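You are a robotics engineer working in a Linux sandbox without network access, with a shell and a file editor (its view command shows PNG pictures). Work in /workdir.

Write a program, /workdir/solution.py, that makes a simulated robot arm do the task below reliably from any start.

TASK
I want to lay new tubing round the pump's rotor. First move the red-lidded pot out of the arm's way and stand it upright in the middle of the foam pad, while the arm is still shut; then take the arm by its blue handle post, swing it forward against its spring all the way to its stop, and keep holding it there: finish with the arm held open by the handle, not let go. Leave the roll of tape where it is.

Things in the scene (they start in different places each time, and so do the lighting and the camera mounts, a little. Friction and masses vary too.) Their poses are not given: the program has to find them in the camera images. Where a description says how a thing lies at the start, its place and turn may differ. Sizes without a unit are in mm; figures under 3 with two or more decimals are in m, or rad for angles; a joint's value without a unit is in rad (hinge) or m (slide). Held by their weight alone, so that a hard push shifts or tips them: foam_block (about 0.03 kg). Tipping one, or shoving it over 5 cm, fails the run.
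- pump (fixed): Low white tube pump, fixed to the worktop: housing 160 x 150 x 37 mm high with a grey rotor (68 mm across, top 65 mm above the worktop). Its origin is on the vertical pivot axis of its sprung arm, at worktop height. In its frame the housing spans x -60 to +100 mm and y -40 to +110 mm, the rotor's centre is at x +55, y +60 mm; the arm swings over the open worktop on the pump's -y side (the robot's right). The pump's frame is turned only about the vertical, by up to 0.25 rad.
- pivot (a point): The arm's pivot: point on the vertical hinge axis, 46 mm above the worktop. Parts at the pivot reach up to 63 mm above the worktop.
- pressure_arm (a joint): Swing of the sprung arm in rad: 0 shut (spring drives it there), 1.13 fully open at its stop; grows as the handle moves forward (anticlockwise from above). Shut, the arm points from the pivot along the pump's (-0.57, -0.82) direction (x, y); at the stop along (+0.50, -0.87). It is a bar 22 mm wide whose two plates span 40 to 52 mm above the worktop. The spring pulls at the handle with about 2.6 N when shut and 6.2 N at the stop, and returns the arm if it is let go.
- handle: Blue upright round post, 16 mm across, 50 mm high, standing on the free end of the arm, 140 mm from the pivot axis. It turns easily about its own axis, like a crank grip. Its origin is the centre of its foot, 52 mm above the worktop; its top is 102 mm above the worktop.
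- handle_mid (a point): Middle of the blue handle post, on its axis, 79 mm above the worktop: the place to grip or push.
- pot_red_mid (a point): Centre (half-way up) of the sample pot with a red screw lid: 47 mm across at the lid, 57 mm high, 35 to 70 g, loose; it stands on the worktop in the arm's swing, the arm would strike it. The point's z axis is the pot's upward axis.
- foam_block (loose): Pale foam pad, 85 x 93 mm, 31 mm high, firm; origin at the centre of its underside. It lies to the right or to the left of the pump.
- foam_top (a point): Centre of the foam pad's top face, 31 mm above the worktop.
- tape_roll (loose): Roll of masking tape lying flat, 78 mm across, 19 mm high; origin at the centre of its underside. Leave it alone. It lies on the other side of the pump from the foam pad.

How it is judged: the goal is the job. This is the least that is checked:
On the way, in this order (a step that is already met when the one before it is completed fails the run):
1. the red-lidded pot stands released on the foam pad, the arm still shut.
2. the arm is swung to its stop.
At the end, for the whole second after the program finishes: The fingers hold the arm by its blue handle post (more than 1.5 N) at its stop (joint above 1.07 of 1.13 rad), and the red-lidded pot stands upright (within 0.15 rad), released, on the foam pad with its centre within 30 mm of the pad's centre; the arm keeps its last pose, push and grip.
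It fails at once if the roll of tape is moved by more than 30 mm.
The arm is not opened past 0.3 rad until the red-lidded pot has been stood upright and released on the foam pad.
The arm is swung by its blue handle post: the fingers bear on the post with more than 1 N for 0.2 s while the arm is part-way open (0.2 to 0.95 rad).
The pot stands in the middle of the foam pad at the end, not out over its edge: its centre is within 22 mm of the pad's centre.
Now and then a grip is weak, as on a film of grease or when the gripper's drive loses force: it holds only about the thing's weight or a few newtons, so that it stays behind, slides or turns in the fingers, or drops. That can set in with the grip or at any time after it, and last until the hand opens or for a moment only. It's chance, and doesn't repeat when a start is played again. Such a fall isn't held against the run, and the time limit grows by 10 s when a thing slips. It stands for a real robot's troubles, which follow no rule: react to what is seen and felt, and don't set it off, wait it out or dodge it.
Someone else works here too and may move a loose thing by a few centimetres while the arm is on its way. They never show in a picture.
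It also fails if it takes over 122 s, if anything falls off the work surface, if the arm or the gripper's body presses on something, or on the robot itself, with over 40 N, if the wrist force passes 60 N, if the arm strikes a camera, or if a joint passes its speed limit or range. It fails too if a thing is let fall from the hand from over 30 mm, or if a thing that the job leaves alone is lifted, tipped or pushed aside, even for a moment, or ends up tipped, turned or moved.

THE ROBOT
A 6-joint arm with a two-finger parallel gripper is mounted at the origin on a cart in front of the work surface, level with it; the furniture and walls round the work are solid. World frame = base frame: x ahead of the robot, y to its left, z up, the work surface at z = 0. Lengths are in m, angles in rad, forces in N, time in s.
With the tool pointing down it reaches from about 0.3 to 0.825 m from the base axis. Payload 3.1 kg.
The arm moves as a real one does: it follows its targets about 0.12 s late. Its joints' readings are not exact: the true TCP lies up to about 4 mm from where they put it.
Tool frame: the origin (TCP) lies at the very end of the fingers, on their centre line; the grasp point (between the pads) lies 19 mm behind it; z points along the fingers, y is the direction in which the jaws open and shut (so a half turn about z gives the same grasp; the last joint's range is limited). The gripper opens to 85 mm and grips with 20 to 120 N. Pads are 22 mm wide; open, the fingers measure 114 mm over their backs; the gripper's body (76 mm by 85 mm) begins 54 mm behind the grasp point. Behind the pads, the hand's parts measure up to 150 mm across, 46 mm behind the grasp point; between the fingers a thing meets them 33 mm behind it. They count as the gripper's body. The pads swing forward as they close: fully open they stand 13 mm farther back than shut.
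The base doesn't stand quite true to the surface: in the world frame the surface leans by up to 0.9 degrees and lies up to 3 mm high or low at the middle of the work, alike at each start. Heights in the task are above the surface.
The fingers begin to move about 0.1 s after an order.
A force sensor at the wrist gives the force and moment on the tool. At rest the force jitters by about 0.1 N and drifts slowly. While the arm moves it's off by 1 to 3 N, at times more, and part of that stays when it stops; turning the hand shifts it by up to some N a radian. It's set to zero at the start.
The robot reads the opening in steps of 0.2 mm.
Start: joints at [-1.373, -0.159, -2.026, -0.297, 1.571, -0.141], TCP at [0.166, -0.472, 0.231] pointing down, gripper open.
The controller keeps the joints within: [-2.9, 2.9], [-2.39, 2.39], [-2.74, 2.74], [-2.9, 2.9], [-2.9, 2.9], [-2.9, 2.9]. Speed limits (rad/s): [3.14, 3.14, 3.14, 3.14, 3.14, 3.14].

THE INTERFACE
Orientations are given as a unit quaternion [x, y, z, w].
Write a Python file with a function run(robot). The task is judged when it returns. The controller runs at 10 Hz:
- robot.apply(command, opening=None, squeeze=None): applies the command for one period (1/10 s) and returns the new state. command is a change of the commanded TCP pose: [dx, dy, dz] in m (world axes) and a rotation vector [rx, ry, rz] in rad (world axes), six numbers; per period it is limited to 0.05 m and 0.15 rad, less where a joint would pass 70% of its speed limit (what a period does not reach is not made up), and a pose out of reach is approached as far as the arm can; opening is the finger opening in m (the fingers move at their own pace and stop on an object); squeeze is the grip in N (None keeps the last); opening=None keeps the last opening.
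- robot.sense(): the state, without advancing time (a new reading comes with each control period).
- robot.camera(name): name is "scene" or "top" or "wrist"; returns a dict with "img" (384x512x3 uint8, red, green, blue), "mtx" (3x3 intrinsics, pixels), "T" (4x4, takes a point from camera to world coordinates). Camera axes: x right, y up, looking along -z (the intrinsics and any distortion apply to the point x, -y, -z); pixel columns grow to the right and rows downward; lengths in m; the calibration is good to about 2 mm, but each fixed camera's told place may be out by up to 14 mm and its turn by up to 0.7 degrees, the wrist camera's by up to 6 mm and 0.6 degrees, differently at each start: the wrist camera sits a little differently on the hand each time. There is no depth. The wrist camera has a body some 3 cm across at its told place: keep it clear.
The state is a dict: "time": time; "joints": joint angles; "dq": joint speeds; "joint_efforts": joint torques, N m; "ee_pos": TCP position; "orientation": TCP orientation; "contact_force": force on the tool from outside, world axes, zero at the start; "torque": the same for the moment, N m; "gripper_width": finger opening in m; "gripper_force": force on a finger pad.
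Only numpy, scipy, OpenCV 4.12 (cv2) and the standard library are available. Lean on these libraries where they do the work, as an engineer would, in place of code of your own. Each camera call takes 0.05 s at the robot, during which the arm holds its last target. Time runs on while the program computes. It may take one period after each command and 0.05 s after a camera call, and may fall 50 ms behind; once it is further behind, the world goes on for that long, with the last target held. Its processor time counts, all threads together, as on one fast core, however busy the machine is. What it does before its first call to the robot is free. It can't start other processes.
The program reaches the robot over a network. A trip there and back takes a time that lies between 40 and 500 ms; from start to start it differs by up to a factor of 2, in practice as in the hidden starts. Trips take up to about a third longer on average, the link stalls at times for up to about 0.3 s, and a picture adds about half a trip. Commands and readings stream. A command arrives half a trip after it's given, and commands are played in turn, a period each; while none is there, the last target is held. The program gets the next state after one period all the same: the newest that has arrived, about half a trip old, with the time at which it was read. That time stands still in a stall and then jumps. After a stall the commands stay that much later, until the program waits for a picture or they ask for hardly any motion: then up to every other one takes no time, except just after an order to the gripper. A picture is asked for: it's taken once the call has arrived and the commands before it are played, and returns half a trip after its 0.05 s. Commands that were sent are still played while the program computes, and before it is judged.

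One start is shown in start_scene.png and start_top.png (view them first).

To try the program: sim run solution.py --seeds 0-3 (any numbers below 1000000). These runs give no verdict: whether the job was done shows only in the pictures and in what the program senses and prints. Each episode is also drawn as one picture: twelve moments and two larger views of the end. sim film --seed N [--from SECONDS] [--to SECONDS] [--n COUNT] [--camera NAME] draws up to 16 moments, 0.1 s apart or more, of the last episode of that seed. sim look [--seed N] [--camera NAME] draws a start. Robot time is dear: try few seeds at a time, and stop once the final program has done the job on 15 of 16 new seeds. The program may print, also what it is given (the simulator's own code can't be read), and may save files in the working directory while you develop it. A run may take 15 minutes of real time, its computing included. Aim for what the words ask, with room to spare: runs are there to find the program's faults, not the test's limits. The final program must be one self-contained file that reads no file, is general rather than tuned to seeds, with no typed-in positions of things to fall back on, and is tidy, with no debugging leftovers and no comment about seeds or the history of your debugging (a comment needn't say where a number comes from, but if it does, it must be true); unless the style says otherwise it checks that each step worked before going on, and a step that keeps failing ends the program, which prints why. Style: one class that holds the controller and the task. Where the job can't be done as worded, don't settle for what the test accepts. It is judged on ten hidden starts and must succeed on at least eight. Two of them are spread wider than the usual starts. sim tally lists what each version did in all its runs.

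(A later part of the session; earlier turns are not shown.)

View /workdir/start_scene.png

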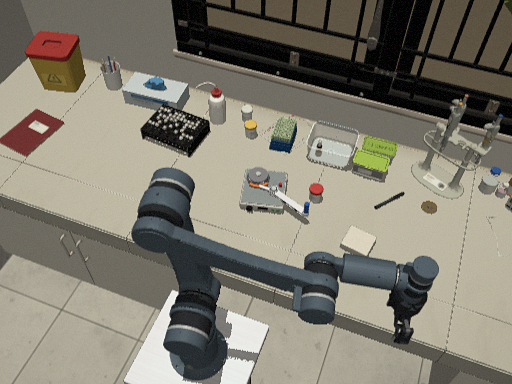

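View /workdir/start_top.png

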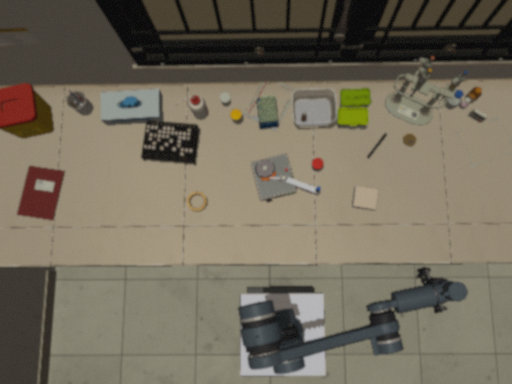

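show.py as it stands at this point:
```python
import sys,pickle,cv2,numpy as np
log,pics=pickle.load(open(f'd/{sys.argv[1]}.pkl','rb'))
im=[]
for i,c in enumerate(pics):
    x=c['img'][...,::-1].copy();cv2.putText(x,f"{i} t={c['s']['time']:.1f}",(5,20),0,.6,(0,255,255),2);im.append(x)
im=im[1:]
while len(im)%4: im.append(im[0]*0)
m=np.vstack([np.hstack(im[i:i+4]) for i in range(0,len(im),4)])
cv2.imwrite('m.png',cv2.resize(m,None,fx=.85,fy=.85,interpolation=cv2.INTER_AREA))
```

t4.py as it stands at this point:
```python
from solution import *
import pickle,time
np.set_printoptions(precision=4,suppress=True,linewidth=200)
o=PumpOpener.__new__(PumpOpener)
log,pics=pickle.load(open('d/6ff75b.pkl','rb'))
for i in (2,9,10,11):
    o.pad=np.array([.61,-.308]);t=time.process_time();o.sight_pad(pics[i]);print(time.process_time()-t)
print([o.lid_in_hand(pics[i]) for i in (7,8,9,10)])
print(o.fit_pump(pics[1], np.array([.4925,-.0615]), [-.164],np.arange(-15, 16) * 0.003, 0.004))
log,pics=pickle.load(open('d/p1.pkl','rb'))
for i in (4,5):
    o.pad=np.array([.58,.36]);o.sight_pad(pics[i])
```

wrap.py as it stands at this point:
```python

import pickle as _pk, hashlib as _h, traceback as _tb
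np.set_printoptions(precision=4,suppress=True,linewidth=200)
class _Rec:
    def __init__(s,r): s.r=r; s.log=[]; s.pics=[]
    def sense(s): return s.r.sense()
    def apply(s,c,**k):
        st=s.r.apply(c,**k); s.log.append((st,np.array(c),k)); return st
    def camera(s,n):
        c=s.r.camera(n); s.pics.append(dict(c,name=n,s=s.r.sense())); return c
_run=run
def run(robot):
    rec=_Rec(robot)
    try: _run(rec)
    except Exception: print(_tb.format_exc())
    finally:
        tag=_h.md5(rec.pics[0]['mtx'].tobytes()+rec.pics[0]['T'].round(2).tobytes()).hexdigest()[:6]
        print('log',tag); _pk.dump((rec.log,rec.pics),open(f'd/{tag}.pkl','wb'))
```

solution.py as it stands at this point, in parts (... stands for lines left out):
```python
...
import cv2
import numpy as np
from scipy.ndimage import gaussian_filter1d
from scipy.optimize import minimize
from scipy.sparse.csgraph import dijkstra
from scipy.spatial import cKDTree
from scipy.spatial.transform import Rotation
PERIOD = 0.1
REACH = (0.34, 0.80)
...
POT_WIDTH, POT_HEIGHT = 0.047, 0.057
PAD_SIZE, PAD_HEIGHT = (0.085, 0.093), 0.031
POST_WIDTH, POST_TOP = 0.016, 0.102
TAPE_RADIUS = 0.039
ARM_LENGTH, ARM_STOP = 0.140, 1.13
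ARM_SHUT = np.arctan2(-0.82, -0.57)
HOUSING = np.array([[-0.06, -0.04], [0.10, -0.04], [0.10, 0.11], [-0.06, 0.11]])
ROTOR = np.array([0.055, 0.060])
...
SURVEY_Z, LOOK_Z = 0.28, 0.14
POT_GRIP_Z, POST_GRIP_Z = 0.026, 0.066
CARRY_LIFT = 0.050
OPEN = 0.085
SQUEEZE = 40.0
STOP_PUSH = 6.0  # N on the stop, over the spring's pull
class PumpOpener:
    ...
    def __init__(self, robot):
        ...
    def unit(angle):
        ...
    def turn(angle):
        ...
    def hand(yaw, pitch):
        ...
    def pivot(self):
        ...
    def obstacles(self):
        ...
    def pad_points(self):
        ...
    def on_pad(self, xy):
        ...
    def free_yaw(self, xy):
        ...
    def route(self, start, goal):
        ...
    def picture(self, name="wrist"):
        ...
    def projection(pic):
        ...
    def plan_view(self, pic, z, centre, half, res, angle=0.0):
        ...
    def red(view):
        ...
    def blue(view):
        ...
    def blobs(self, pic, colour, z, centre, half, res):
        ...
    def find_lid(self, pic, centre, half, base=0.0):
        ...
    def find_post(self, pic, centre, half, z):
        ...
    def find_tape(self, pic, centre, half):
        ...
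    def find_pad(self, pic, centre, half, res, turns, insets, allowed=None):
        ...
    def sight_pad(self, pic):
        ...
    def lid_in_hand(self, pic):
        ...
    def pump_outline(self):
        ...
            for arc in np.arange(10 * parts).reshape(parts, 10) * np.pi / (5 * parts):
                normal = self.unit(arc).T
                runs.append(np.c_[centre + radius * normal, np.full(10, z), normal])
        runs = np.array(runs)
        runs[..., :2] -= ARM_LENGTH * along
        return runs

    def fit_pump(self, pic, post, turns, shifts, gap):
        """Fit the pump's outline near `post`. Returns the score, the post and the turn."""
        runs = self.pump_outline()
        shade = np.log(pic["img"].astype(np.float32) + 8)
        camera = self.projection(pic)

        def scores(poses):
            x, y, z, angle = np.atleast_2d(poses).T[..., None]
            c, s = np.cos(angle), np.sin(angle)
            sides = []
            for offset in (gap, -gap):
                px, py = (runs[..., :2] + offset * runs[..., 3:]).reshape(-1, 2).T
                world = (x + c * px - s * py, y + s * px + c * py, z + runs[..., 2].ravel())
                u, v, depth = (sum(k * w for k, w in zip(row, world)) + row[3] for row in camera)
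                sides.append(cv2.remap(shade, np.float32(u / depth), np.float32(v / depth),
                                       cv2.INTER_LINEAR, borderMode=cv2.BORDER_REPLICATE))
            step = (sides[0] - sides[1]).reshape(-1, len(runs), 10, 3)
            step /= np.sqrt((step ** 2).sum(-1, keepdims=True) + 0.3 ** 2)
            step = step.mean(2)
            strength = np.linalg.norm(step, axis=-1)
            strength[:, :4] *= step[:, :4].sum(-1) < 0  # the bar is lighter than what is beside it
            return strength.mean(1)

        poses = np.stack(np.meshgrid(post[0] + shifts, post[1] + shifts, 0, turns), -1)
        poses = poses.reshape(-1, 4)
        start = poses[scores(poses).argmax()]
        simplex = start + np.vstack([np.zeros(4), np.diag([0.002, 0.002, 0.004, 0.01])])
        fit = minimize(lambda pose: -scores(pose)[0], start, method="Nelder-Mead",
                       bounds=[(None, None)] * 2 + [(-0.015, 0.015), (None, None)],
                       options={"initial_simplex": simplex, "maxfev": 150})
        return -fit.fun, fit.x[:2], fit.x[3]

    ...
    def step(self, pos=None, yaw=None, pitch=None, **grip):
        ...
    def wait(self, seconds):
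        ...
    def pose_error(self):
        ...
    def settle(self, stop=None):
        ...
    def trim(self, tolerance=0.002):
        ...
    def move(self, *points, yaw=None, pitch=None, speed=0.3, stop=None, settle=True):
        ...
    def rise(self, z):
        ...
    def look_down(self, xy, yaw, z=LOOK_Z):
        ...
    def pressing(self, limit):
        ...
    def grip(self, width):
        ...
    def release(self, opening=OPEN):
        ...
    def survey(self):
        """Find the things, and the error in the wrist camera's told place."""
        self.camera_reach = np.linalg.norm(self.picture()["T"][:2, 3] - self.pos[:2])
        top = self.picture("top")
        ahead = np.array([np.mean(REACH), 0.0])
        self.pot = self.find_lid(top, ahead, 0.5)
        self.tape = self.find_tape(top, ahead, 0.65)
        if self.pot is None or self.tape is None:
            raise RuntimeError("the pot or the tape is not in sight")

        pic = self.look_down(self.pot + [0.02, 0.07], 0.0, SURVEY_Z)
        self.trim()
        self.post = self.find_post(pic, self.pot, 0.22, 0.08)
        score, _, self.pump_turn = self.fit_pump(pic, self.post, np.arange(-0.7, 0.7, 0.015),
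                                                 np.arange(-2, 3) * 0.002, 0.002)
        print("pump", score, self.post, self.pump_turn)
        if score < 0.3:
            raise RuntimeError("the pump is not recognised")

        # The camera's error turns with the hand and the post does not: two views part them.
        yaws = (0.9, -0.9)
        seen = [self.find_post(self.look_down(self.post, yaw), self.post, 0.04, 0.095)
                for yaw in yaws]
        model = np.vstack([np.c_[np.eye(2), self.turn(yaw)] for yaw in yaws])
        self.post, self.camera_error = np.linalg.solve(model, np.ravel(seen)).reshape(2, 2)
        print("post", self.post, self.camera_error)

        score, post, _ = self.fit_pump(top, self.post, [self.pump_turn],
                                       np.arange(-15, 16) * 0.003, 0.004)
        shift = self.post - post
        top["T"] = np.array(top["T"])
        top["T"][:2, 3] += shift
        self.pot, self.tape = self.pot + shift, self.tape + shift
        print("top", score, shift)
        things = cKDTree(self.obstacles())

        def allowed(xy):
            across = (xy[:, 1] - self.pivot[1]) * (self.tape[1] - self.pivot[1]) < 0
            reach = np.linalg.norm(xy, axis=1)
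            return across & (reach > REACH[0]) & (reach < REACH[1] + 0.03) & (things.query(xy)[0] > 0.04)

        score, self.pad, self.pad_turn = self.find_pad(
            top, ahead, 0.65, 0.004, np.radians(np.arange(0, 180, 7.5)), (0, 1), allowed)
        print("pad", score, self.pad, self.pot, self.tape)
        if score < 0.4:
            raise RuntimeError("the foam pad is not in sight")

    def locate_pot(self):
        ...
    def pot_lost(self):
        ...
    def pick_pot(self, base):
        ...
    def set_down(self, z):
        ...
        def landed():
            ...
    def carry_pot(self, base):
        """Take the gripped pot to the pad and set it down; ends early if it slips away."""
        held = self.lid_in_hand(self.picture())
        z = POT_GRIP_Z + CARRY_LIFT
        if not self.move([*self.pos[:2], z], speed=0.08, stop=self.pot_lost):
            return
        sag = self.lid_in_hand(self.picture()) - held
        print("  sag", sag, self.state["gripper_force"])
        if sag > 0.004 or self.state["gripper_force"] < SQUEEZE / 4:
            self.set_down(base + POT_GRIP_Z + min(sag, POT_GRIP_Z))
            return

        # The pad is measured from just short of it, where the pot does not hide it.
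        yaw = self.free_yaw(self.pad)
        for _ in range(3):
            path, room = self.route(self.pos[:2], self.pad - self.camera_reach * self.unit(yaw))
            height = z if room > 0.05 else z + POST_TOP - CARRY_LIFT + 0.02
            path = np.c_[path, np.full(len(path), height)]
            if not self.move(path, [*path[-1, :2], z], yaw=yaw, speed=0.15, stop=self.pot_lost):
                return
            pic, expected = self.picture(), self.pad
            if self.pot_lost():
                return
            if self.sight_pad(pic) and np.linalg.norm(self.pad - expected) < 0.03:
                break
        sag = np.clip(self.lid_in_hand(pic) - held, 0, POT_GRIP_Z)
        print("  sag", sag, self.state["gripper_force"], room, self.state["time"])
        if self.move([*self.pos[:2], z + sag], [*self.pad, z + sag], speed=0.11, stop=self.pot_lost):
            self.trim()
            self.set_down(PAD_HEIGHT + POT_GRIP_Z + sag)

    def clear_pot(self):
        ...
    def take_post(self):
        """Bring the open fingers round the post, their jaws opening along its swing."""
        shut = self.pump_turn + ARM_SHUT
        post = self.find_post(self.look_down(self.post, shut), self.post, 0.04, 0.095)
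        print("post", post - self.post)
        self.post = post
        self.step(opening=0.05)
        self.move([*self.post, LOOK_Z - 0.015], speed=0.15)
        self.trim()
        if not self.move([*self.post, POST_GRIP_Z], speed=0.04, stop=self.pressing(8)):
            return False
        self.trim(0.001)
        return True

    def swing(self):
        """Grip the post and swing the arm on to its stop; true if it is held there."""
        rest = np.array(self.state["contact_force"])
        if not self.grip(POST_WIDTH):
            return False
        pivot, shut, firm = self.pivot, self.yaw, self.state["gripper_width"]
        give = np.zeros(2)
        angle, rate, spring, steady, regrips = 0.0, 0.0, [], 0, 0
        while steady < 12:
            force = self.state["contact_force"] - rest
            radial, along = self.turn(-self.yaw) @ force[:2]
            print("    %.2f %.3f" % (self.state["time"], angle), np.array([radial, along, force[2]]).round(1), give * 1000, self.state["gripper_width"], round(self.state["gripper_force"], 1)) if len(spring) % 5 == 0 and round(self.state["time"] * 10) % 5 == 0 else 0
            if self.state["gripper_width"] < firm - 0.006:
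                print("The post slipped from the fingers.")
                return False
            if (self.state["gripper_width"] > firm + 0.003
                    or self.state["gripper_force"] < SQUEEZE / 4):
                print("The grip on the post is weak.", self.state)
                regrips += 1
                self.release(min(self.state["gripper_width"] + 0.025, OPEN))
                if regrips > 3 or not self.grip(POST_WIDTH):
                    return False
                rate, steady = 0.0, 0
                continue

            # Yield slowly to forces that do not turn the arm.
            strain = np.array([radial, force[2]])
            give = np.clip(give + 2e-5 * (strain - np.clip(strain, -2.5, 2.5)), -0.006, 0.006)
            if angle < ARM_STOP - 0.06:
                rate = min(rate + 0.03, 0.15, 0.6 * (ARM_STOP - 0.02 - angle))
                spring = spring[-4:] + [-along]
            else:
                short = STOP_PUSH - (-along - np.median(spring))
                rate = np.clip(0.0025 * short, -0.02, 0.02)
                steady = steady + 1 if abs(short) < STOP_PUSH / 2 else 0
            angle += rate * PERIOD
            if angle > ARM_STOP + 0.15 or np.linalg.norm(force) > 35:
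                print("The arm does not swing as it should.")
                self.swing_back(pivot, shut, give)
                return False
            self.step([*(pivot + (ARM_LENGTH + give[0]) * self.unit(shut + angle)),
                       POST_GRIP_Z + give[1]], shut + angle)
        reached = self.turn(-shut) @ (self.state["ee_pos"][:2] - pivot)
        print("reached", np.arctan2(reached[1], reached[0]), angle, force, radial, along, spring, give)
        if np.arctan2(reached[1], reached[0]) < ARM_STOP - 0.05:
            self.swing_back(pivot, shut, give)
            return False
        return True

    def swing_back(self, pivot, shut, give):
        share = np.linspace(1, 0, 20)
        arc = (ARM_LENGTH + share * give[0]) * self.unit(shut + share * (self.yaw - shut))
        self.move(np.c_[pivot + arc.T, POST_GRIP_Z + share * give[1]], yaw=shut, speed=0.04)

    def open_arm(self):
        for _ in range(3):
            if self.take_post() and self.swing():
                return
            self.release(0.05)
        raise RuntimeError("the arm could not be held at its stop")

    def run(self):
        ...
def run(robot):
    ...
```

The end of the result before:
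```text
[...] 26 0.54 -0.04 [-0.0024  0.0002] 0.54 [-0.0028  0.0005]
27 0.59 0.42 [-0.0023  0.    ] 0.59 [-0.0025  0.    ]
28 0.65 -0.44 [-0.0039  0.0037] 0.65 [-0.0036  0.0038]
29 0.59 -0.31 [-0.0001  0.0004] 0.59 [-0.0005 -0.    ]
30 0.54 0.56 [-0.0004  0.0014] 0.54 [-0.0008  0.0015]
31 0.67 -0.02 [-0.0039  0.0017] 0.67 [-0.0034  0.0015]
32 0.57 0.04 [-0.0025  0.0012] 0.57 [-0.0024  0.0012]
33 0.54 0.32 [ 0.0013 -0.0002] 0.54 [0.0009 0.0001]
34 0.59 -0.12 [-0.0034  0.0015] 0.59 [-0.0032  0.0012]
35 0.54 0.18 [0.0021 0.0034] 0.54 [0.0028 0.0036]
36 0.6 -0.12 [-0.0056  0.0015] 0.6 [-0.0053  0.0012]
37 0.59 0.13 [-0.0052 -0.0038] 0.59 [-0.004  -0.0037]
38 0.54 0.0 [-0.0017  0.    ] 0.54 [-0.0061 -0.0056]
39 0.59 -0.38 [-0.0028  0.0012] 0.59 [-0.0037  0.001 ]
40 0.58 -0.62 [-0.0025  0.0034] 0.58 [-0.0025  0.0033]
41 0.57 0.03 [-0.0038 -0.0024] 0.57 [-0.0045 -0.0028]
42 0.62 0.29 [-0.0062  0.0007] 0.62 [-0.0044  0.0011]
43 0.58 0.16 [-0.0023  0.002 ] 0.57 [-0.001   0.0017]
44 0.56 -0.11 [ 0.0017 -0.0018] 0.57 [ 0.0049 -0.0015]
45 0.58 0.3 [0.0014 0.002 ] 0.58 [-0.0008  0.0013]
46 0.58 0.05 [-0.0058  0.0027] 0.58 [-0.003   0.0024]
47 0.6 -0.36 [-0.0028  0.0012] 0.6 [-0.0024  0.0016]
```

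```bash
cd /workdir; python3 - <<'E'
s=open('solution.py').read()
def rep(a,b):
    global s
    assert s.count(a)==1,(a,s.count(a))
    s=s.replace(a,b)
rep('''            step = step.mean(2)
            strength = np.linalg.norm(step, axis=-1)
            strength[:, :4] *= step[:, :4].sum(-1) < 0  # the bar is lighter than what is beside it
            return strength.mean(1)
''','''            return np.linalg.norm(step.mean(2), axis=-1).mean(1)
''')
rep("def fit_pump(self, pic, post, turns, shifts, gap):","def fit_pump(self, pic, post):")
rep('''Returns the score, the post and the turn.''','''Returns the score (0 to 1) and the pump's turn.''')
rep("for offset in (gap, -gap):","for offset in (0.002, -0.002):")
rep('''        poses = np.stack(np.meshgrid(post[0]''','''        shifts, turns = np.arange(-2, 3) * 0.002, np.arange(-0.9, 0.9, 0.015)
        poses = np.stack(np.meshgrid(post[0]''')
rep("return -fit.fun, fit.x[:2], fit.x[3]","print('  fit', fit.x[:2] - post, fit.x[2])\n        return -fit.fun, fit.x[3]")
rep('''        score, _, self.pump_turn = self.fit_pump(pic, self.post, np.arange(-0.7, 0.7, 0.015),
                                                 np.arange(-2, 3) * 0.002, 0.002)
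''','''        score, self.pump_turn = self.fit_pump(pic, self.post)
''')
rep('''        score, post, _ = self.fit_pump(top, self.post, [self.pump_turn],
                                       np.arange(-15, 16) * 0.003, 0.004)
        shift = self.post - post
        top["T"]''','''        # The pot, seen by both cameras, takes out most of the top camera's error.
        lid = self.find_lid(pic, self.pot, 0.12)
        shift = np.zeros(2) if lid is None else lid - self.camera_error - self.pot
        top["T"]''')
rep('print("top", score, shift)','print("top", shift)')
rep('''        yaw = self.free_yaw(self.pad)
        for _ in range(3):
''','''        yaw, view = self.free_yaw(self.pad), z
        for _ in range(3):
''')
rep("[*path[-1, :2], z], yaw=yaw,","[*path[-1, :2], view], yaw=yaw,")
rep("height = z if room > 0.05 else z + POST_TOP - CARRY_LIFT + 0.02","height = view if room > 0.05 else POT_GRIP_Z + POST_TOP + 0.02")
rep('''            if self.sight_pad(pic) and np.linalg.norm(self.pad - expected) < 0.03:
                break
''','''            if not self.sight_pad(pic):
                view = z + 0.08
            elif np.linalg.norm(self.pad - expected) < 0.03:
                break
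        else:
            self.set_down(PAD_HEIGHT + POT_GRIP_Z)
            raise RuntimeError("the foam pad is not where it was seen")
''')
rep("self.move([*self.pos[:2], z + sag], [*self.pad, z + sag]","self.move([*self.pos[:2], view + sag], [*self.pad, z + sag]")
rep('''        shut = self.pump_turn + ARM_SHUT
        post = self.find_post(self.look_down(self.post, shut), self.post, 0.04, 0.095)''','''        yaw = self.pump_turn + ARM_SHUT
        if yaw < -2.5:  # the same grasp, within the last joint's range
            yaw += np.pi
        post = self.find_post(self.look_down(self.post, yaw), self.post, 0.04, 0.095)''')
rep("pivot, shut, firm = self.pivot, self.yaw, self.state[\"gripper_width\"]","shut, yaw, firm = self.pump_turn + ARM_SHUT, self.yaw, self.state[\"gripper_width\"]")
rep("radial, along = self.turn(-self.yaw) @ force[:2]","radial, along = self.turn(-shut - angle) @ force[:2]")
s=s.replace("self.swing_back(pivot, shut, give)\n","self.swing_back(angle, give)\n")
rep('''            self.step([*(pivot + (ARM_LENGTH + give[0]) * self.unit(shut + angle)),
                       POST_GRIP_Z + give[1]], shut + angle)''','''            self.step(self.on_arc(angle, give), yaw + angle)''')
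rep('[:2] - pivot)','[:2] - self.pivot)')
a=s.index('    def swing_back');b=s.index('    def open_arm')
s=s[:a]+'''    def on_arc(self, angle, give):
        """The TCP's place with the arm open by `angle`, yielding outward and upward by `give`."""
        xy = self.pivot + (ARM_LENGTH + give[0]) * self.unit(self.pump_turn + ARM_SHUT + angle)
        return np.r_[xy, POST_GRIP_Z + give[1]]

    def swing_back(self, angle, give):
        arc = [self.on_arc(k * angle, k * give) for k in np.linspace(1, 0, 20)]
        self.move(arc, yaw=self.yaw - angle, speed=0.04)

'''+s[b:]
open('solution.py','w').write(s)
E
cat solution.py wrap.py > dev.py; sim run dev.py --seeds 20 | tee out.txt;  sim run dev.py --seeds 40 | tee -a out.txt; python3 show.py $(grep -o 'log [0-9a-f]*' out.txt | head -1 | cut -c5-)
```

View /workdir/m.png

```text
seed 20: ran (69.62 s, 0.26 s of it while the program computed)
  peaks (forces smoothed over 0.04 s; joint_speed as a share of its limit): {'wrist_N': 18.76, 'joint_speed': 0.46}; upsets: ['foam_block was moved 26 mm at 28.0 s']
  printed:
      fit [-0.0002 -0.0019] 0.0006289128759974721
    pump 0.6486532092094421 [ 0.527  -0.0534] 0.22946033323686743
    post [ 0.5303 -0.0537] [ 0.     -0.0003]
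    top [0.0042 0.0139]
    pad 0.9694053 [0.5122 0.3716] [ 0.6389 -0.0535] [ 0.5412 -0.3701]
    pot [ 0.6401 -0.0542] [ 0.0012 -0.0007] 0.0 14.425
    offset [ 0.1279 -0.4258]
      check [ 0.0009 -0.0005]
      sag 0.0 41.04067146778107
      pad 0.82311845 [-0.0139  0.0213] 2.9321531433504737
      sag 0.0 41.04005813598633 0.09001631049503458 30.7917
      down 0.0026817353620229856
      pad 0.9653374 [-0.002   0.0004] 2.9321531433504737
    pot [0.5005 0.394 ] [-0.0003  0.0002] 0.031 39.4167
    offset [0.0041 0.0006]
    post [-0.0002  0.0002]
        50.48 0.090 [ 0.5 -3.1  6.2] [0.     0.1731] 0.014892 44.9
        51.04 0.165 [-0.2 -3.1  5.9] [0.     0.5135] 0.014892 45.0
        51.53 0.240 [-0.2 -3.5  2.2] [0.     0.7372] 0.014892 44.5
        51.99 0.315 [-0.7 -3.9 -1.8] [0.     0.7372] 0.014892 44.0
        52.52 0.390 [-1.7 -4.4 -6.1] [0.     0.5936] 0.014892 43.6
        53.02 0.465 [-7.2 -3.6 -7.7] [-0.0851  0.0782] 0.014892 43.4
        53.04 0.480 [-7.1 -3.8 -7.9] [-0.1791 -0.0256] 0.014892 43.4
        53.54 0.540 [-8.3 -4.5 -6.4] [-0.5884 -0.3977] 0.014892 43.5
        54.03 0.615 [-7.5 -4.7 -4.9] [-1.1524 -0.6913] 0.014892 43.7
        54.48 0.690 [-7.8 -4.6 -3.6] [-1.6568 -0.8745] 0.014892 43.8
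        55.04 0.765 [-6.8 -5.1 -2.8] [-2.1433 -0.9699] 0.014892 43.8
        55.53 0.840 [-7.2 -5.2 -2.4] [-2.5863 -1.0092] 0.014892 43.8
        56.02 0.911 [-6.7 -5.7 -3. ] [-3.0331 -1.038 ] 0.014892 43.9
        56.52 0.964 [-6.6 -6.2 -2.5] [-3.4718 -1.0527] 0.014892 43.9
        56.98 1.003 [-6.5 -6.1 -2.8] [-3.8793 -1.0564] 0.014892 44.0
        57.51 1.031 [-6.3 -6.3 -2.6] [-4.2508 -1.0727] 0.014892 43.9
        58.02 1.052 [-6.  -6.7 -2.8] [-4.628  -1.0757] 0.014892 43.9
        59.03 1.076 [-5.9 -6.8 -2.5] [-5.3228 -1.1008] 0.014892 43.9
        59.95 1.089 [-5.4 -6.6 -2.6] [-5.8675 -1.1456] 0.014892 43.8
        60.04 1.091 [-5.3 -6.5 -2.6] [-5.9257 -1.148 ] 0.014892 43.8
        61.01 1.106 [-5.4 -6.8 -2.6] [-6.     -1.1923] 0.014892 43.9
        62.05 1.120 [-5.6 -6.8 -2.5] [-6.     -1.1992] 0.014892 43.9
        62.95 1.133 [-5.9 -6.8 -2.5] [-6.     -1.2088] 0.014892 43.9
        63.05 1.135 [-5.9 -7.  -2.4] [-6.     -1.2088] 0.014892 43.9
        64.04 1.149 [-6.1 -7.  -2.3] [-6.     -1.2088] 0.014892 43.9
        64.47 1.156 [-6.3 -6.9 -2.2] [-6.     -1.2088] 0.014892 43.9
        65.04 1.165 [-6.2 -6.8 -2.3] [-6.     -1.2088] 0.014892 43.9
        65.53 1.171 [-6.3 -6.9 -2.2] [-6.     -1.2088] 0.014892 43.9
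        66.03 1.178 [-6.3 -6.9 -2.4] [-6.     -1.2088] 0.014892 43.9
        66.54 1.185 [-8.4 -8.5 -0.7] [-6.     -1.2088] 0.014892 44.0
        67.04 1.188 [-11.9 -11.7   2.1] [-6.     -1.2088] 0.014892 44.1
    reached 1.146273819418958 1.1880299838360873 [-19.3495  -0.2938   3.735 ] -13.815681693518107 -13.550467921893809 [np.float64(6.881539132348397), np.float64(6.650765115413045), np.float64(6.588318266182123), np.float64(6.639633738038684), np.float64(6.790859184234847)] [-0.006  -0.0011]
    Done: the pot stands on the pad and the arm is held at its stop.
    log 6ff75b
seed 20 drawn, picture: /workdir/pics/film_4_20.png
1 run
seed 40: ran (78.83 s, 0.3 s of it while the program computed)
  peaks (forces smoothed over 0.04 s; joint_speed as a share of its limit): {'wrist_N': 19.02, 'joint_speed': 0.44}
  printed:
      fit [-0.0019  0.    ] -8.888209523722047e-05
    pump 0.6889050602912903 [ 0.4495 -0.0351] -0.47967647520368517
    post [ 0.4508 -0.0407] [-0.0013  0.0042]
    top [0.0253 0.015 ]
    pad 0.9549588 [0.5436 0.2707] [ 0.5519 -0.0973] [ 0.5443 -0.309 ]
    pot [ 0.5527 -0.0997] [ 0.0007 -0.0024] 0.0 15.3333
    offset [ 0.0091 -0.3704]
      check [0.0008 0.0038]
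      sag 0.0 40.9933465719223
      pad 0.78412014 [-0.002   0.0053] 2.722713633111154
      sag 0.0 40.99071443080902 0.08028674144363498 31.775
      down 0.0008744925126554642
      pad 0.93698263 [ 0.0018 -0.0008] 2.722713633111154
    pot [0.5477 0.2766] [0.0034 0.    ] 0.031 42.825
    offset [0.0043 0.0014]
    post [ 0.0001 -0.0001]
        51.48 0.075 [ 3.9 -2.7  8.5] [0.1675 0.3216] 0.014892 44.7
        51.99 0.150 [ 2.4 -3.2 13.4] [0.2487 1.3397] 0.014892 45.3
        52.51 0.225 [ 2.5 -3.1  7.6] [0.2557 2.1905] 0.014892 44.9
        52.98 0.300 [ 2.  -3.8  3.4] [0.2557 2.5844] 0.014892 44.3
        53.49 0.375 [ -1.1  -3.9 -12.2] [0.2557 2.3878] 0.014892 42.4
        53.99 0.450 [ -4.9  -3.7 -16.3] [0.0892 1.0386] 0.014892 41.9
        55.02 0.600 [-2.9 -4.3 -8.1] [-0.1573 -0.9903] 0.014892 42.9
        55.52 0.675 [-2.8 -4.9 -6. ] [-0.1745 -1.4616] 0.014892 43.2
        56.52 0.825 [-4.  -5.  -3.5] [-0.3541 -1.8906] 0.014892 43.5
        57.00 0.898 [-6.4 -4.9 -2.3] [-0.5753 -1.9683] 0.014892 43.6
        57.52 0.954 [-13.3  -4.6  -1.9] [-1.2066 -1.9683] 0.014892 43.7
        58.02 0.996 [-12.2  -5.6  -1.3] [-2.248  -1.9683] 0.014892 43.7
        58.52 1.026 [-9.8 -5.9 -1.2] [-3.1169 -1.9683] 0.014892 43.7
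        58.98 1.048 [-8.  -6.  -1.5] [-3.7935 -1.9683] 0.014892 43.7
        59.02 1.052 [-7.7 -5.9 -1.8] [-3.9032 -1.9683] 0.014892 43.7
        59.52 1.065 [-6.5 -6.1 -1.5] [-4.2839 -1.9683] 0.014892 43.7
        60.01 1.075 [-5.2 -6.2 -2. ] [-4.6155 -1.9683] 0.014892 43.7
        61.02 1.090 [-4.1 -6.1 -2.1] [-5.0407 -1.9683] 0.014892 43.7
        62.49 1.113 [-3.5 -6.3 -2.2] [-5.4239 -1.9683] 0.014892 43.7
        63.00 1.120 [-3.1 -6.  -2.2] [-5.4993 -1.9683] 0.014892 43.7
        63.47 1.127 [-2.9 -6.1 -2.5] [-5.5503 -1.9683] 0.014892 43.7
        63.96 1.135 [-3.3 -5.9 -2.4] [-5.6022 -1.9685] 0.014892 43.7
        64.50 1.142 [-3.3 -6.1 -2.2] [-5.683  -1.9685] 0.014892 43.7
        64.98 1.150 [-3.2 -7.1 -1.5] [-5.7527 -1.9685] 0.014892 43.8
        65.50 1.153 [ -4.7 -13.3   2.7] [-5.8772 -1.9685] 0.014892 44.3
        65.96 1.149 [ -5.4 -16.3   5. ] [-6.     -1.8121] 0.014892 44.6
        65.98 1.148 [ -5.4 -16.3   5.1] [-6.     -1.7615] 0.014892 44.6
        66.54 1.143 [ -5.3 -16.2   5. ] [-6.     -1.5085] 0.014892 44.6
        67.53 1.134 [ -5.3 -16.2   5. ] [-6.     -1.0503] 0.014892 44.6
        68.00 1.128 [ -5.1 -16.3   5.3] [-6.     -0.7826] 0.014892 44.6
        68.52 1.123 [ -4.9 -15.5   2.4] [-6.    -0.515] 0.014892 44.5
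        69.03 1.122 [-2.5 -9.1 -1.6] [-6.    -0.515] 0.014892 43.8
        69.53 1.128 [-1.7 -7.  -2.7] [-6.     -0.5234] 0.014892 43.6
        69.95 1.133 [-1.8 -7.  -2.7] [-6.     -0.5391] 0.014892 43.6
        70.52 1.139 [-1.9 -6.9 -2.6] [-6.     -0.5612] 0.014892 43.6
        71.01 1.146 [-1.4 -6.1 -2. ] [-6.     -0.5647] 0.014892 43.7
        71.47 1.153 [-2.  -7.  -3.1] [-6.     -0.5682] 0.014892 43.6
        72.02 1.159 [ -3.6 -10.6  -2.1] [-6.     -0.7014] 0.014892 43.6
        72.48 1.158 [ -5.4 -14.8   1.3] [-6.     -0.7014] 0.014892 44.0
        72.97 1.154 [ -5.8 -15.5   1.7] [-6.     -0.7014] 0.014892 44.1
        73.05 1.153 [ -5.6 -15.4   1.8] [-6.     -0.7014] 0.014892 44.1
        73.46 1.150 [ -5.5 -15.6   1.9] [-6.     -0.7014] 0.014892 44.1
        74.01 1.146 [ -5.6 -15.4   1.7] [-6.     -0.7014] 0.014892 44.1
        74.46 1.142 [ -5.4 -15.5   1.8] [-6.     -0.7014] 0.014892 44.1
        74.51 1.141 [ -5.3 -15.4   1.8] [-6.     -0.7014] 0.014892 44.1
        75.02 1.137 [ -5.3 -15.5   1.6] [-6.     -0.7014] 0.014892 44.1
        75.50 1.133 [ -5.  -15.4   1.6] [-6.     -0.7014] 0.014892 44.1
        75.97 1.129 [ -4.5 -14.3   3.1] [-6.     -0.6949] 0.014892 44.1
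        76.51 1.128 [ -3.5 -11.1   2.3] [-6.     -0.6068] 0.014892 44.2
        77.02 1.130 [-2.7 -9.6  1.2] [-6.     -0.6068] 0.014892 44.1
    reached 1.1411995906107324 1.130717091489894 [-9.6705  2.2886  1.1525] -2.701871005544761 -9.563312896110832 [np.float64(6.004040429953038), np.float64(5.861690137011642), np.float64(6.288677249542529), np.float64(6.077483505157942), np.float64(6.211792072972414)] [-0.006  -0.0006]
    Done: the pot stands on the pad and the arm is held at its stop.
    log 6ff75b
seed 40 drawn, picture: /workdir/pics/film_5_40.png
1 run
```

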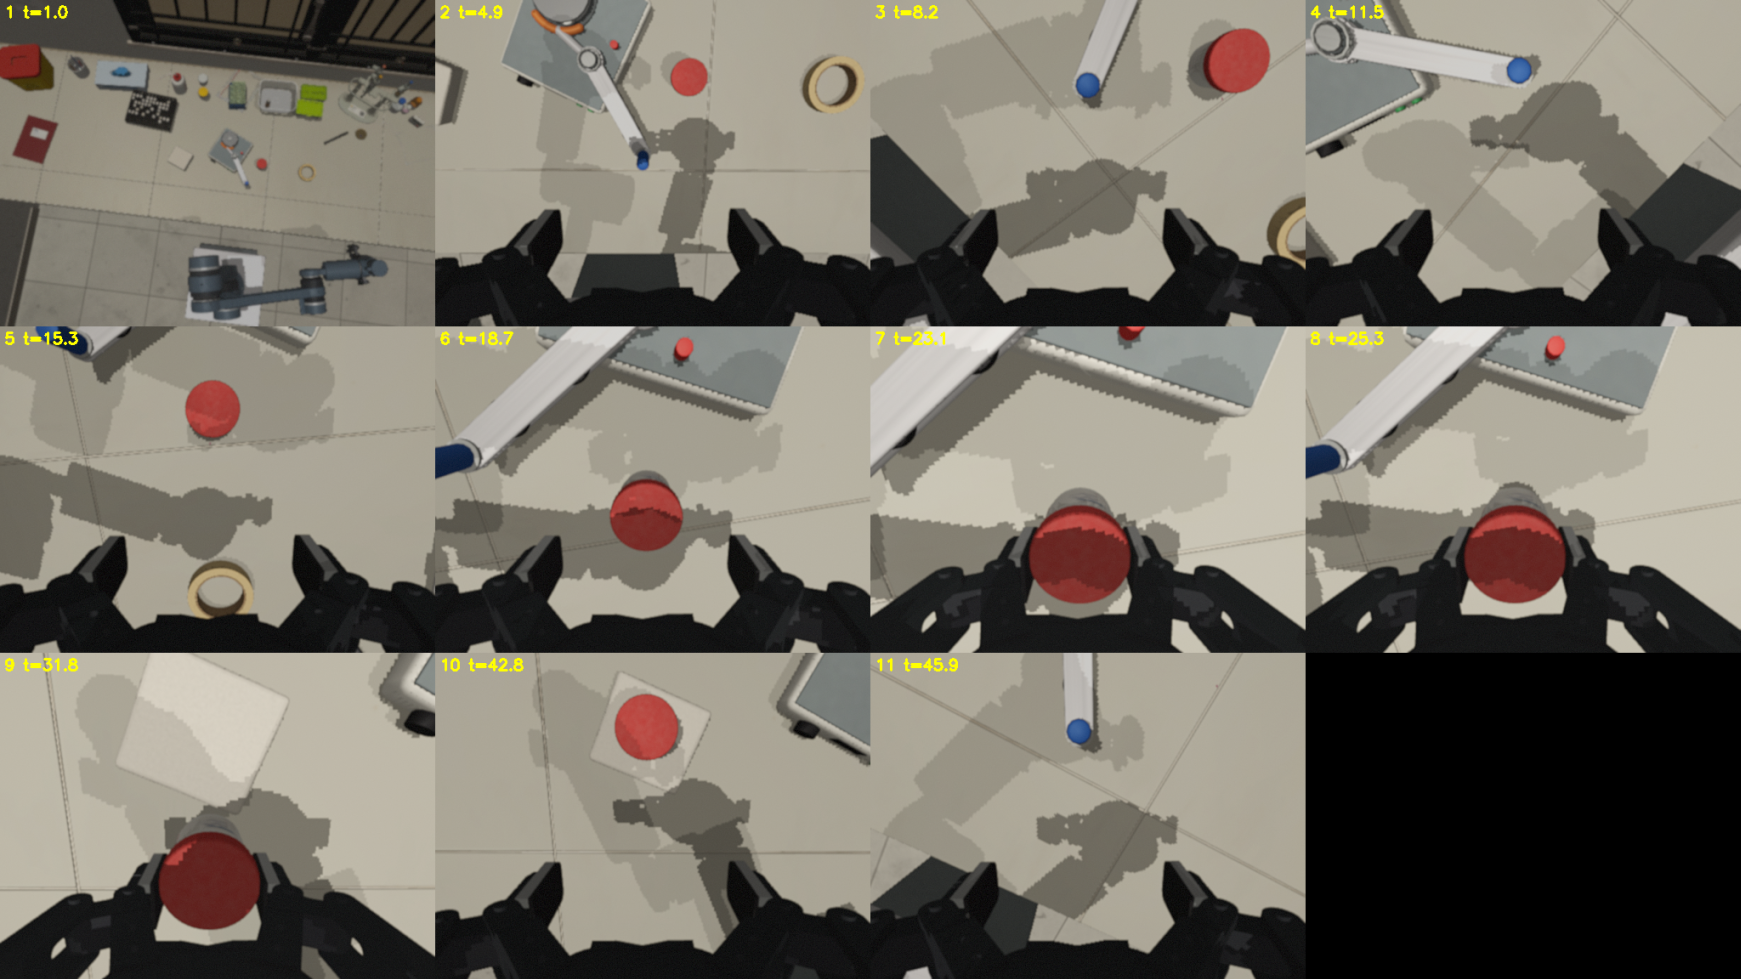

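```bash
cd /workdir; sed -i "s/rec.pics\[0\]\['mtx'\].tobytes()+rec.pics\[0\]\['T'\].round(2).tobytes()/rec.pics[0]['img'].tobytes()/" wrap.py; cat > t6.py <<'E'
from solution import *
import pickle
np.set_printoptions(precision=4,suppress=True,linewidth=200)
o=PumpOpener.__new__(PumpOpener)
log,pics=pickle.load(open('d/6ff75b.pkl','rb'))
o.post=np.array([0.4508,-0.0407]);o.pump_turn=-0.47968
shut=o.pump_turn+ARM_SHUT
for st,c,k in log[::3]:
    if 50<st['time']<67:
        d=o.turn(-shut)@(st['ee_pos'][:2]-o.pivot);a=np.arctan2(d[1],d[0])
        print(round(st['time'],1),round(a,3),round(np.hypot(*d)*1e3,1),round(st['ee_pos'][2]*1e3,1),(o.turn(-shut-a)@st['contact_force'][:2]).round(1),st['contact_force'][2].round(1),st['joints'],Rotation.from_quat(st['orientation']).as_matrix()[:2,2])
ims=[]
for i in (2,3,4,5,11):
    pic=dict(pics[i]);
    yaw=np.arctan2(pic['T'][1,1],pic['T'][0,1]);pic['T']=pic['T'].copy();pic['T'][:2,3]-=o.turn(yaw)@[-0.0013,0.0042]
    v,g=o.plan_view(pic,.058,(o.pivot+o.post)/2,.11,.0004,shut);v=v.astype(np.uint8)[...,::-1].copy()
    for p in (o.pivot,o.post): cv2.circle(v,tuple(np.linalg.solve(g[:,:2],p-g[:,2]).round().astype(int)),2,(0,255,0),-1)
    ims.append(v)
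ims.append(v*0)
cv2.imwrite('m.png',np.vstack([np.hstack(ims[:3]),np.hstack(ims[3:])]))
E
python3 t6.py
```

View /workdir/m.png

```text
50.3 0.001 139.8 66.0 [0.4 0.3] -0.3 [-0.246   0.0336 -2.4125 -0.8756  1.5708 -0.7297] [ 0.0002 -0.0001]
50.6 0.0 139.7 66.1 [ 4.5 -2.2] 4.5 [-0.2458  0.0334 -2.4125 -0.8755  1.5714 -0.7297] [0.0005 0.0005]
50.9 -0.0 139.7 66.1 [ 4.2 -2.2] 4.1 [-0.2458  0.0334 -2.4125 -0.8755  1.5715 -0.7297] [0.0005 0.0006]
51.1 -0.0 139.7 66.1 [ 4.3 -2.2] 4.2 [-0.2458  0.0334 -2.4126 -0.8755  1.5715 -0.7297] [0.0005 0.0006]
51.5 0.001 139.7 66.0 [ 4.6 -2.2] 8.0 [-0.2458  0.034  -2.4123 -0.8758  1.5709 -0.7325] [0.0003 0.0001]
51.8 0.02 139.7 65.8 [ 3.8 -2.6] 13.8 [-0.2507  0.0386 -2.409  -0.8779  1.5721 -0.7687] [0.0014 0.001 ]
52.1 0.065 139.6 65.8 [ 3.7 -2.9] 11.8 [-0.2608  0.0494 -2.3978 -0.8777  1.5728 -0.8255] [0.0018 0.0016]
52.3 0.097 139.5 65.8 [ 3.3 -2.5] 8.1 [-0.2678  0.0574 -2.3892 -0.8774  1.5735 -0.8676] [0.0022 0.0022]
52.7 0.149 139.4 65.9 [ 2.9 -3.2] 5.9 [-0.2776  0.0707 -2.3728 -0.8724  1.5737 -0.9363] [0.0005 0.0028]
53.0 0.186 139.3 65.9 [ 2.9 -3.5] 2.9 [-0.2842  0.081  -2.3594 -0.8671  1.5735 -0.9842] [-0.0016  0.0033]
53.3 0.239 139.1 66.0 [ 2.9 -3.8] -6.6 [-0.2925  0.0955 -2.3396 -0.8588  1.5735 -1.0429] [-0.0045  0.0042]
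53.6 0.285 139.2 66.2 [-2.9 -3.9] -16.4 [-0.3009  0.1082 -2.324  -0.8553  1.5764 -1.092 ] [-0.0041  0.0071]
53.9 0.33 139.1 66.1 [-3.7 -4.3] -17.5 [-0.3067  0.1218 -2.3082 -0.8531  1.5762 -1.1414] [-0.0042  0.0071]
54.2 0.382 138.9 66.0 [-3.4 -4.4] -15.4 [-0.3124  0.1384 -2.29   -0.8524  1.5761 -1.1957] [-0.0033  0.0066]
54.5 0.423 138.9 65.9 [-2.6 -4.2] -13.0 [-0.3161  0.1516 -2.2756 -0.8526  1.5753 -1.2354] [-0.0022  0.0055]
54.8 0.484 138.7 65.7 [-2.1 -4.8] -9.9 [-0.3208  0.1717 -2.2534 -0.8527  1.5745 -1.2948] [-0.0003  0.004 ]
55.1 0.531 138.6 65.6 [-1.7 -4.4] -8.1 [-0.3238  0.1872 -2.2361 -0.8527  1.5743 -1.3401] [0.0013 0.0033]
55.4 0.573 138.6 65.5 [-1.8 -4.5] -7.0 [-0.326   0.2013 -2.2191 -0.8504  1.5742 -1.3823] [0.0019 0.003 ]
55.7 0.621 138.5 65.4 [-2.2 -5. ] -5.7 [-0.328   0.2173 -2.1993 -0.8473  1.5743 -1.4306] [0.0026 0.0028]
55.9 0.663 138.4 65.3 [-2.7 -5.3] -5.0 [-0.3292  0.2311 -2.1819 -0.8441  1.5743 -1.4719] [0.003  0.0027]
56.3 0.718 138.3 65.3 [-2.9 -5.1] -4.5 [-0.33    0.2493 -2.1581 -0.8391  1.5744 -1.5266] [0.0034 0.0026]
56.6 0.763 138.2 65.2 [-3.2 -5.5] -3.7 [-0.3301  0.2646 -2.1379 -0.8342  1.5744 -1.5718] [0.0035 0.0026]
56.9 0.809 138.2 65.1 [-4.7 -5.7] -3.9 [-0.3298  0.2796 -2.1175 -0.8288  1.5748 -1.6164] [0.0037 0.0029]
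57.2 0.854 138.3 65.0 [-7.8 -5.7] -3.0 [-0.3294  0.2945 -2.097  -0.8231  1.5755 -1.6604] [0.0038 0.0037]
57.5 0.901 138.4 64.9 [-12.6  -5.6] -2.4 [-0.3287  0.3099 -2.0755 -0.8168  1.5768 -1.7057] [0.004 0.005]
57.8 0.937 138.3 64.8 [-11.7  -6.3] -1.9 [-0.327   0.3218 -2.0586 -0.8116  1.5766 -1.7406] [0.0037 0.0048]
58.1 0.967 138.2 64.8 [-10.9  -6.1] -1.4 [-0.3253  0.3315 -2.0447 -0.8073  1.5762 -1.7688] [0.0035 0.0045]
58.4 0.992 138.1 64.8 [-9.7 -6.1] -2.0 [-0.3237  0.3393 -2.0334 -0.8038  1.5757 -1.7911] [0.0034 0.0041]
58.7 1.011 138.0 64.8 [-8.4 -6. ] -1.9 [-0.3223  0.3456 -2.0243 -0.8009  1.5754 -1.8092] [0.0032 0.0037]
59.0 1.027 138.0 64.8 [-7.4 -6.5] -2.0 [-0.3211  0.3506 -2.017  -0.7986  1.5751 -1.8238] [0.0031 0.0035]
59.3 1.04 137.9 64.7 [-6.6 -6.3] -2.1 [-0.3201  0.3548 -2.0109 -0.7967  1.5748 -1.836 ] [0.003  0.0032]
59.6 1.054 137.8 64.7 [-5.5 -6.6] -2.1 [-0.319   0.359  -2.0047 -0.7947  1.5745 -1.8481] [0.0029 0.0029]
59.9 1.063 137.8 64.8 [-4.7 -6.3] -2.5 [-0.3182  0.3618 -2.0004 -0.7934  1.5743 -1.8568] [0.0029 0.0027]
60.2 1.071 137.8 64.7 [-4.4 -6.2] -2.5 [-0.3175  0.3644 -1.9967 -0.7922  1.5741 -1.8642] [0.0028 0.0026]
60.4 1.075 137.8 64.7 [-4.1 -6.1] -2.7 [-0.3172  0.3657 -1.9947 -0.7916  1.574  -1.8681] [0.0028 0.0025]
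60.8 1.081 137.8 64.7 [-3.7 -6.3] -2.7 [-0.3166  0.3676 -1.992  -0.7906  1.5735 -1.8735] [0.0026 0.002 ]
61.1 1.085 137.7 64.7 [-3.7 -6.3] -2.7 [-0.3162  0.369  -1.99   -0.79    1.5734 -1.8776] [0.0025 0.0019]
61.4 1.089 137.7 64.7 [-3.4 -6.6] -2.4 [-0.3158  0.37   -1.9884 -0.7895  1.5733 -1.8809] [0.0026 0.0018]
61.7 1.094 137.7 64.7 [-3.5 -6.6] -2.4 [-0.3153  0.3716 -1.9861 -0.7888  1.5729 -1.8855] [0.0024 0.0014]
61.9 1.097 137.7 64.7 [-3.2 -6.4] -2.5 [-0.3151  0.3725 -1.9847 -0.7883  1.5728 -1.8885] [0.0024 0.0014]
62.3 1.103 137.7 64.7 [-3.  -6.5] -2.6 [-0.3146  0.3743 -1.982  -0.7874  1.5727 -1.8939] [0.0024 0.0013]
62.6 1.107 137.7 64.7 [-2.6 -6.6] -2.4 [-0.3142  0.3756 -1.9801 -0.7868  1.5728 -1.8979] [0.0024 0.0013]
62.9 1.111 137.7 64.7 [-2.6 -6.6] -2.5 [-0.3138  0.3771 -1.978  -0.7861  1.5727 -1.9021] [0.0023 0.0012]
63.2 1.115 137.7 64.7 [-2.6 -6.4] -2.5 [-0.3134  0.3783 -1.9762 -0.7855  1.5726 -1.9059] [0.0023 0.0012]
63.5 1.119 137.6 64.7 [-2.5 -6.5] -3.0 [-0.3131  0.3794 -1.9745 -0.7849  1.5726 -1.9093] [0.0022 0.0012]
63.8 1.124 137.7 64.7 [-2.7 -6.4] -2.8 [-0.3126  0.3809 -1.9723 -0.7842  1.5723 -1.9139] [0.0022 0.0009]
64.1 1.128 137.7 64.7 [-2.8 -6.4] -2.9 [-0.3122  0.3823 -1.9702 -0.7835  1.5722 -1.9181] [0.0021 0.0008]
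64.4 1.132 137.7 64.7 [-2.8 -6.8] -2.6 [-0.3119  0.3836 -1.9683 -0.7829  1.5722 -1.922 ] [0.0021 0.0008]
64.7 1.136 137.6 64.7 [-2.8 -6.5] -2.7 [-0.3115  0.3847 -1.9666 -0.7823  1.5722 -1.9256] [0.0021 0.0008]
65.0 1.14 137.6 64.7 [-2.7 -7.5] -2.0 [-0.3112  0.3861 -1.9645 -0.7814  1.5721 -1.9299] [0.002  0.0007]
65.3 1.143 137.7 64.6 [ -3.7 -11.4] 0.7 [-0.3108  0.387  -1.9629 -0.7803  1.5714 -1.9342] [0.0013 0.0003]
65.6 1.144 137.7 64.5 [ -4.3 -14.6] 3.2 [-0.3105  0.3878 -1.9616 -0.7793  1.5708 -1.938 ] [ 0.0006 -0.0002]
65.9 1.145 137.8 64.5 [ -4.9 -16.7] 4.2 [-0.31    0.3883 -1.9607 -0.7786  1.5699 -1.9405] [ 0.    -0.001]
66.1 1.146 137.8 64.5 [ -5.  -16.8] 4.6 [-0.3099  0.3884 -1.9606 -0.7785  1.5694 -1.9408] [-0.0001 -0.0015]
66.4 1.146 137.7 64.5 [ -5.  -16.5] 4.5 [-0.3098  0.3884 -1.9606 -0.7785  1.5694 -1.9408] [-0.0001 -0.0014]
66.8 1.146 137.8 64.5 [ -5.  -16.6] 4.6 [-0.3098  0.3884 -1.9606 -0.7785  1.5693 -1.9398] [-0.0002 -0.0015]
```

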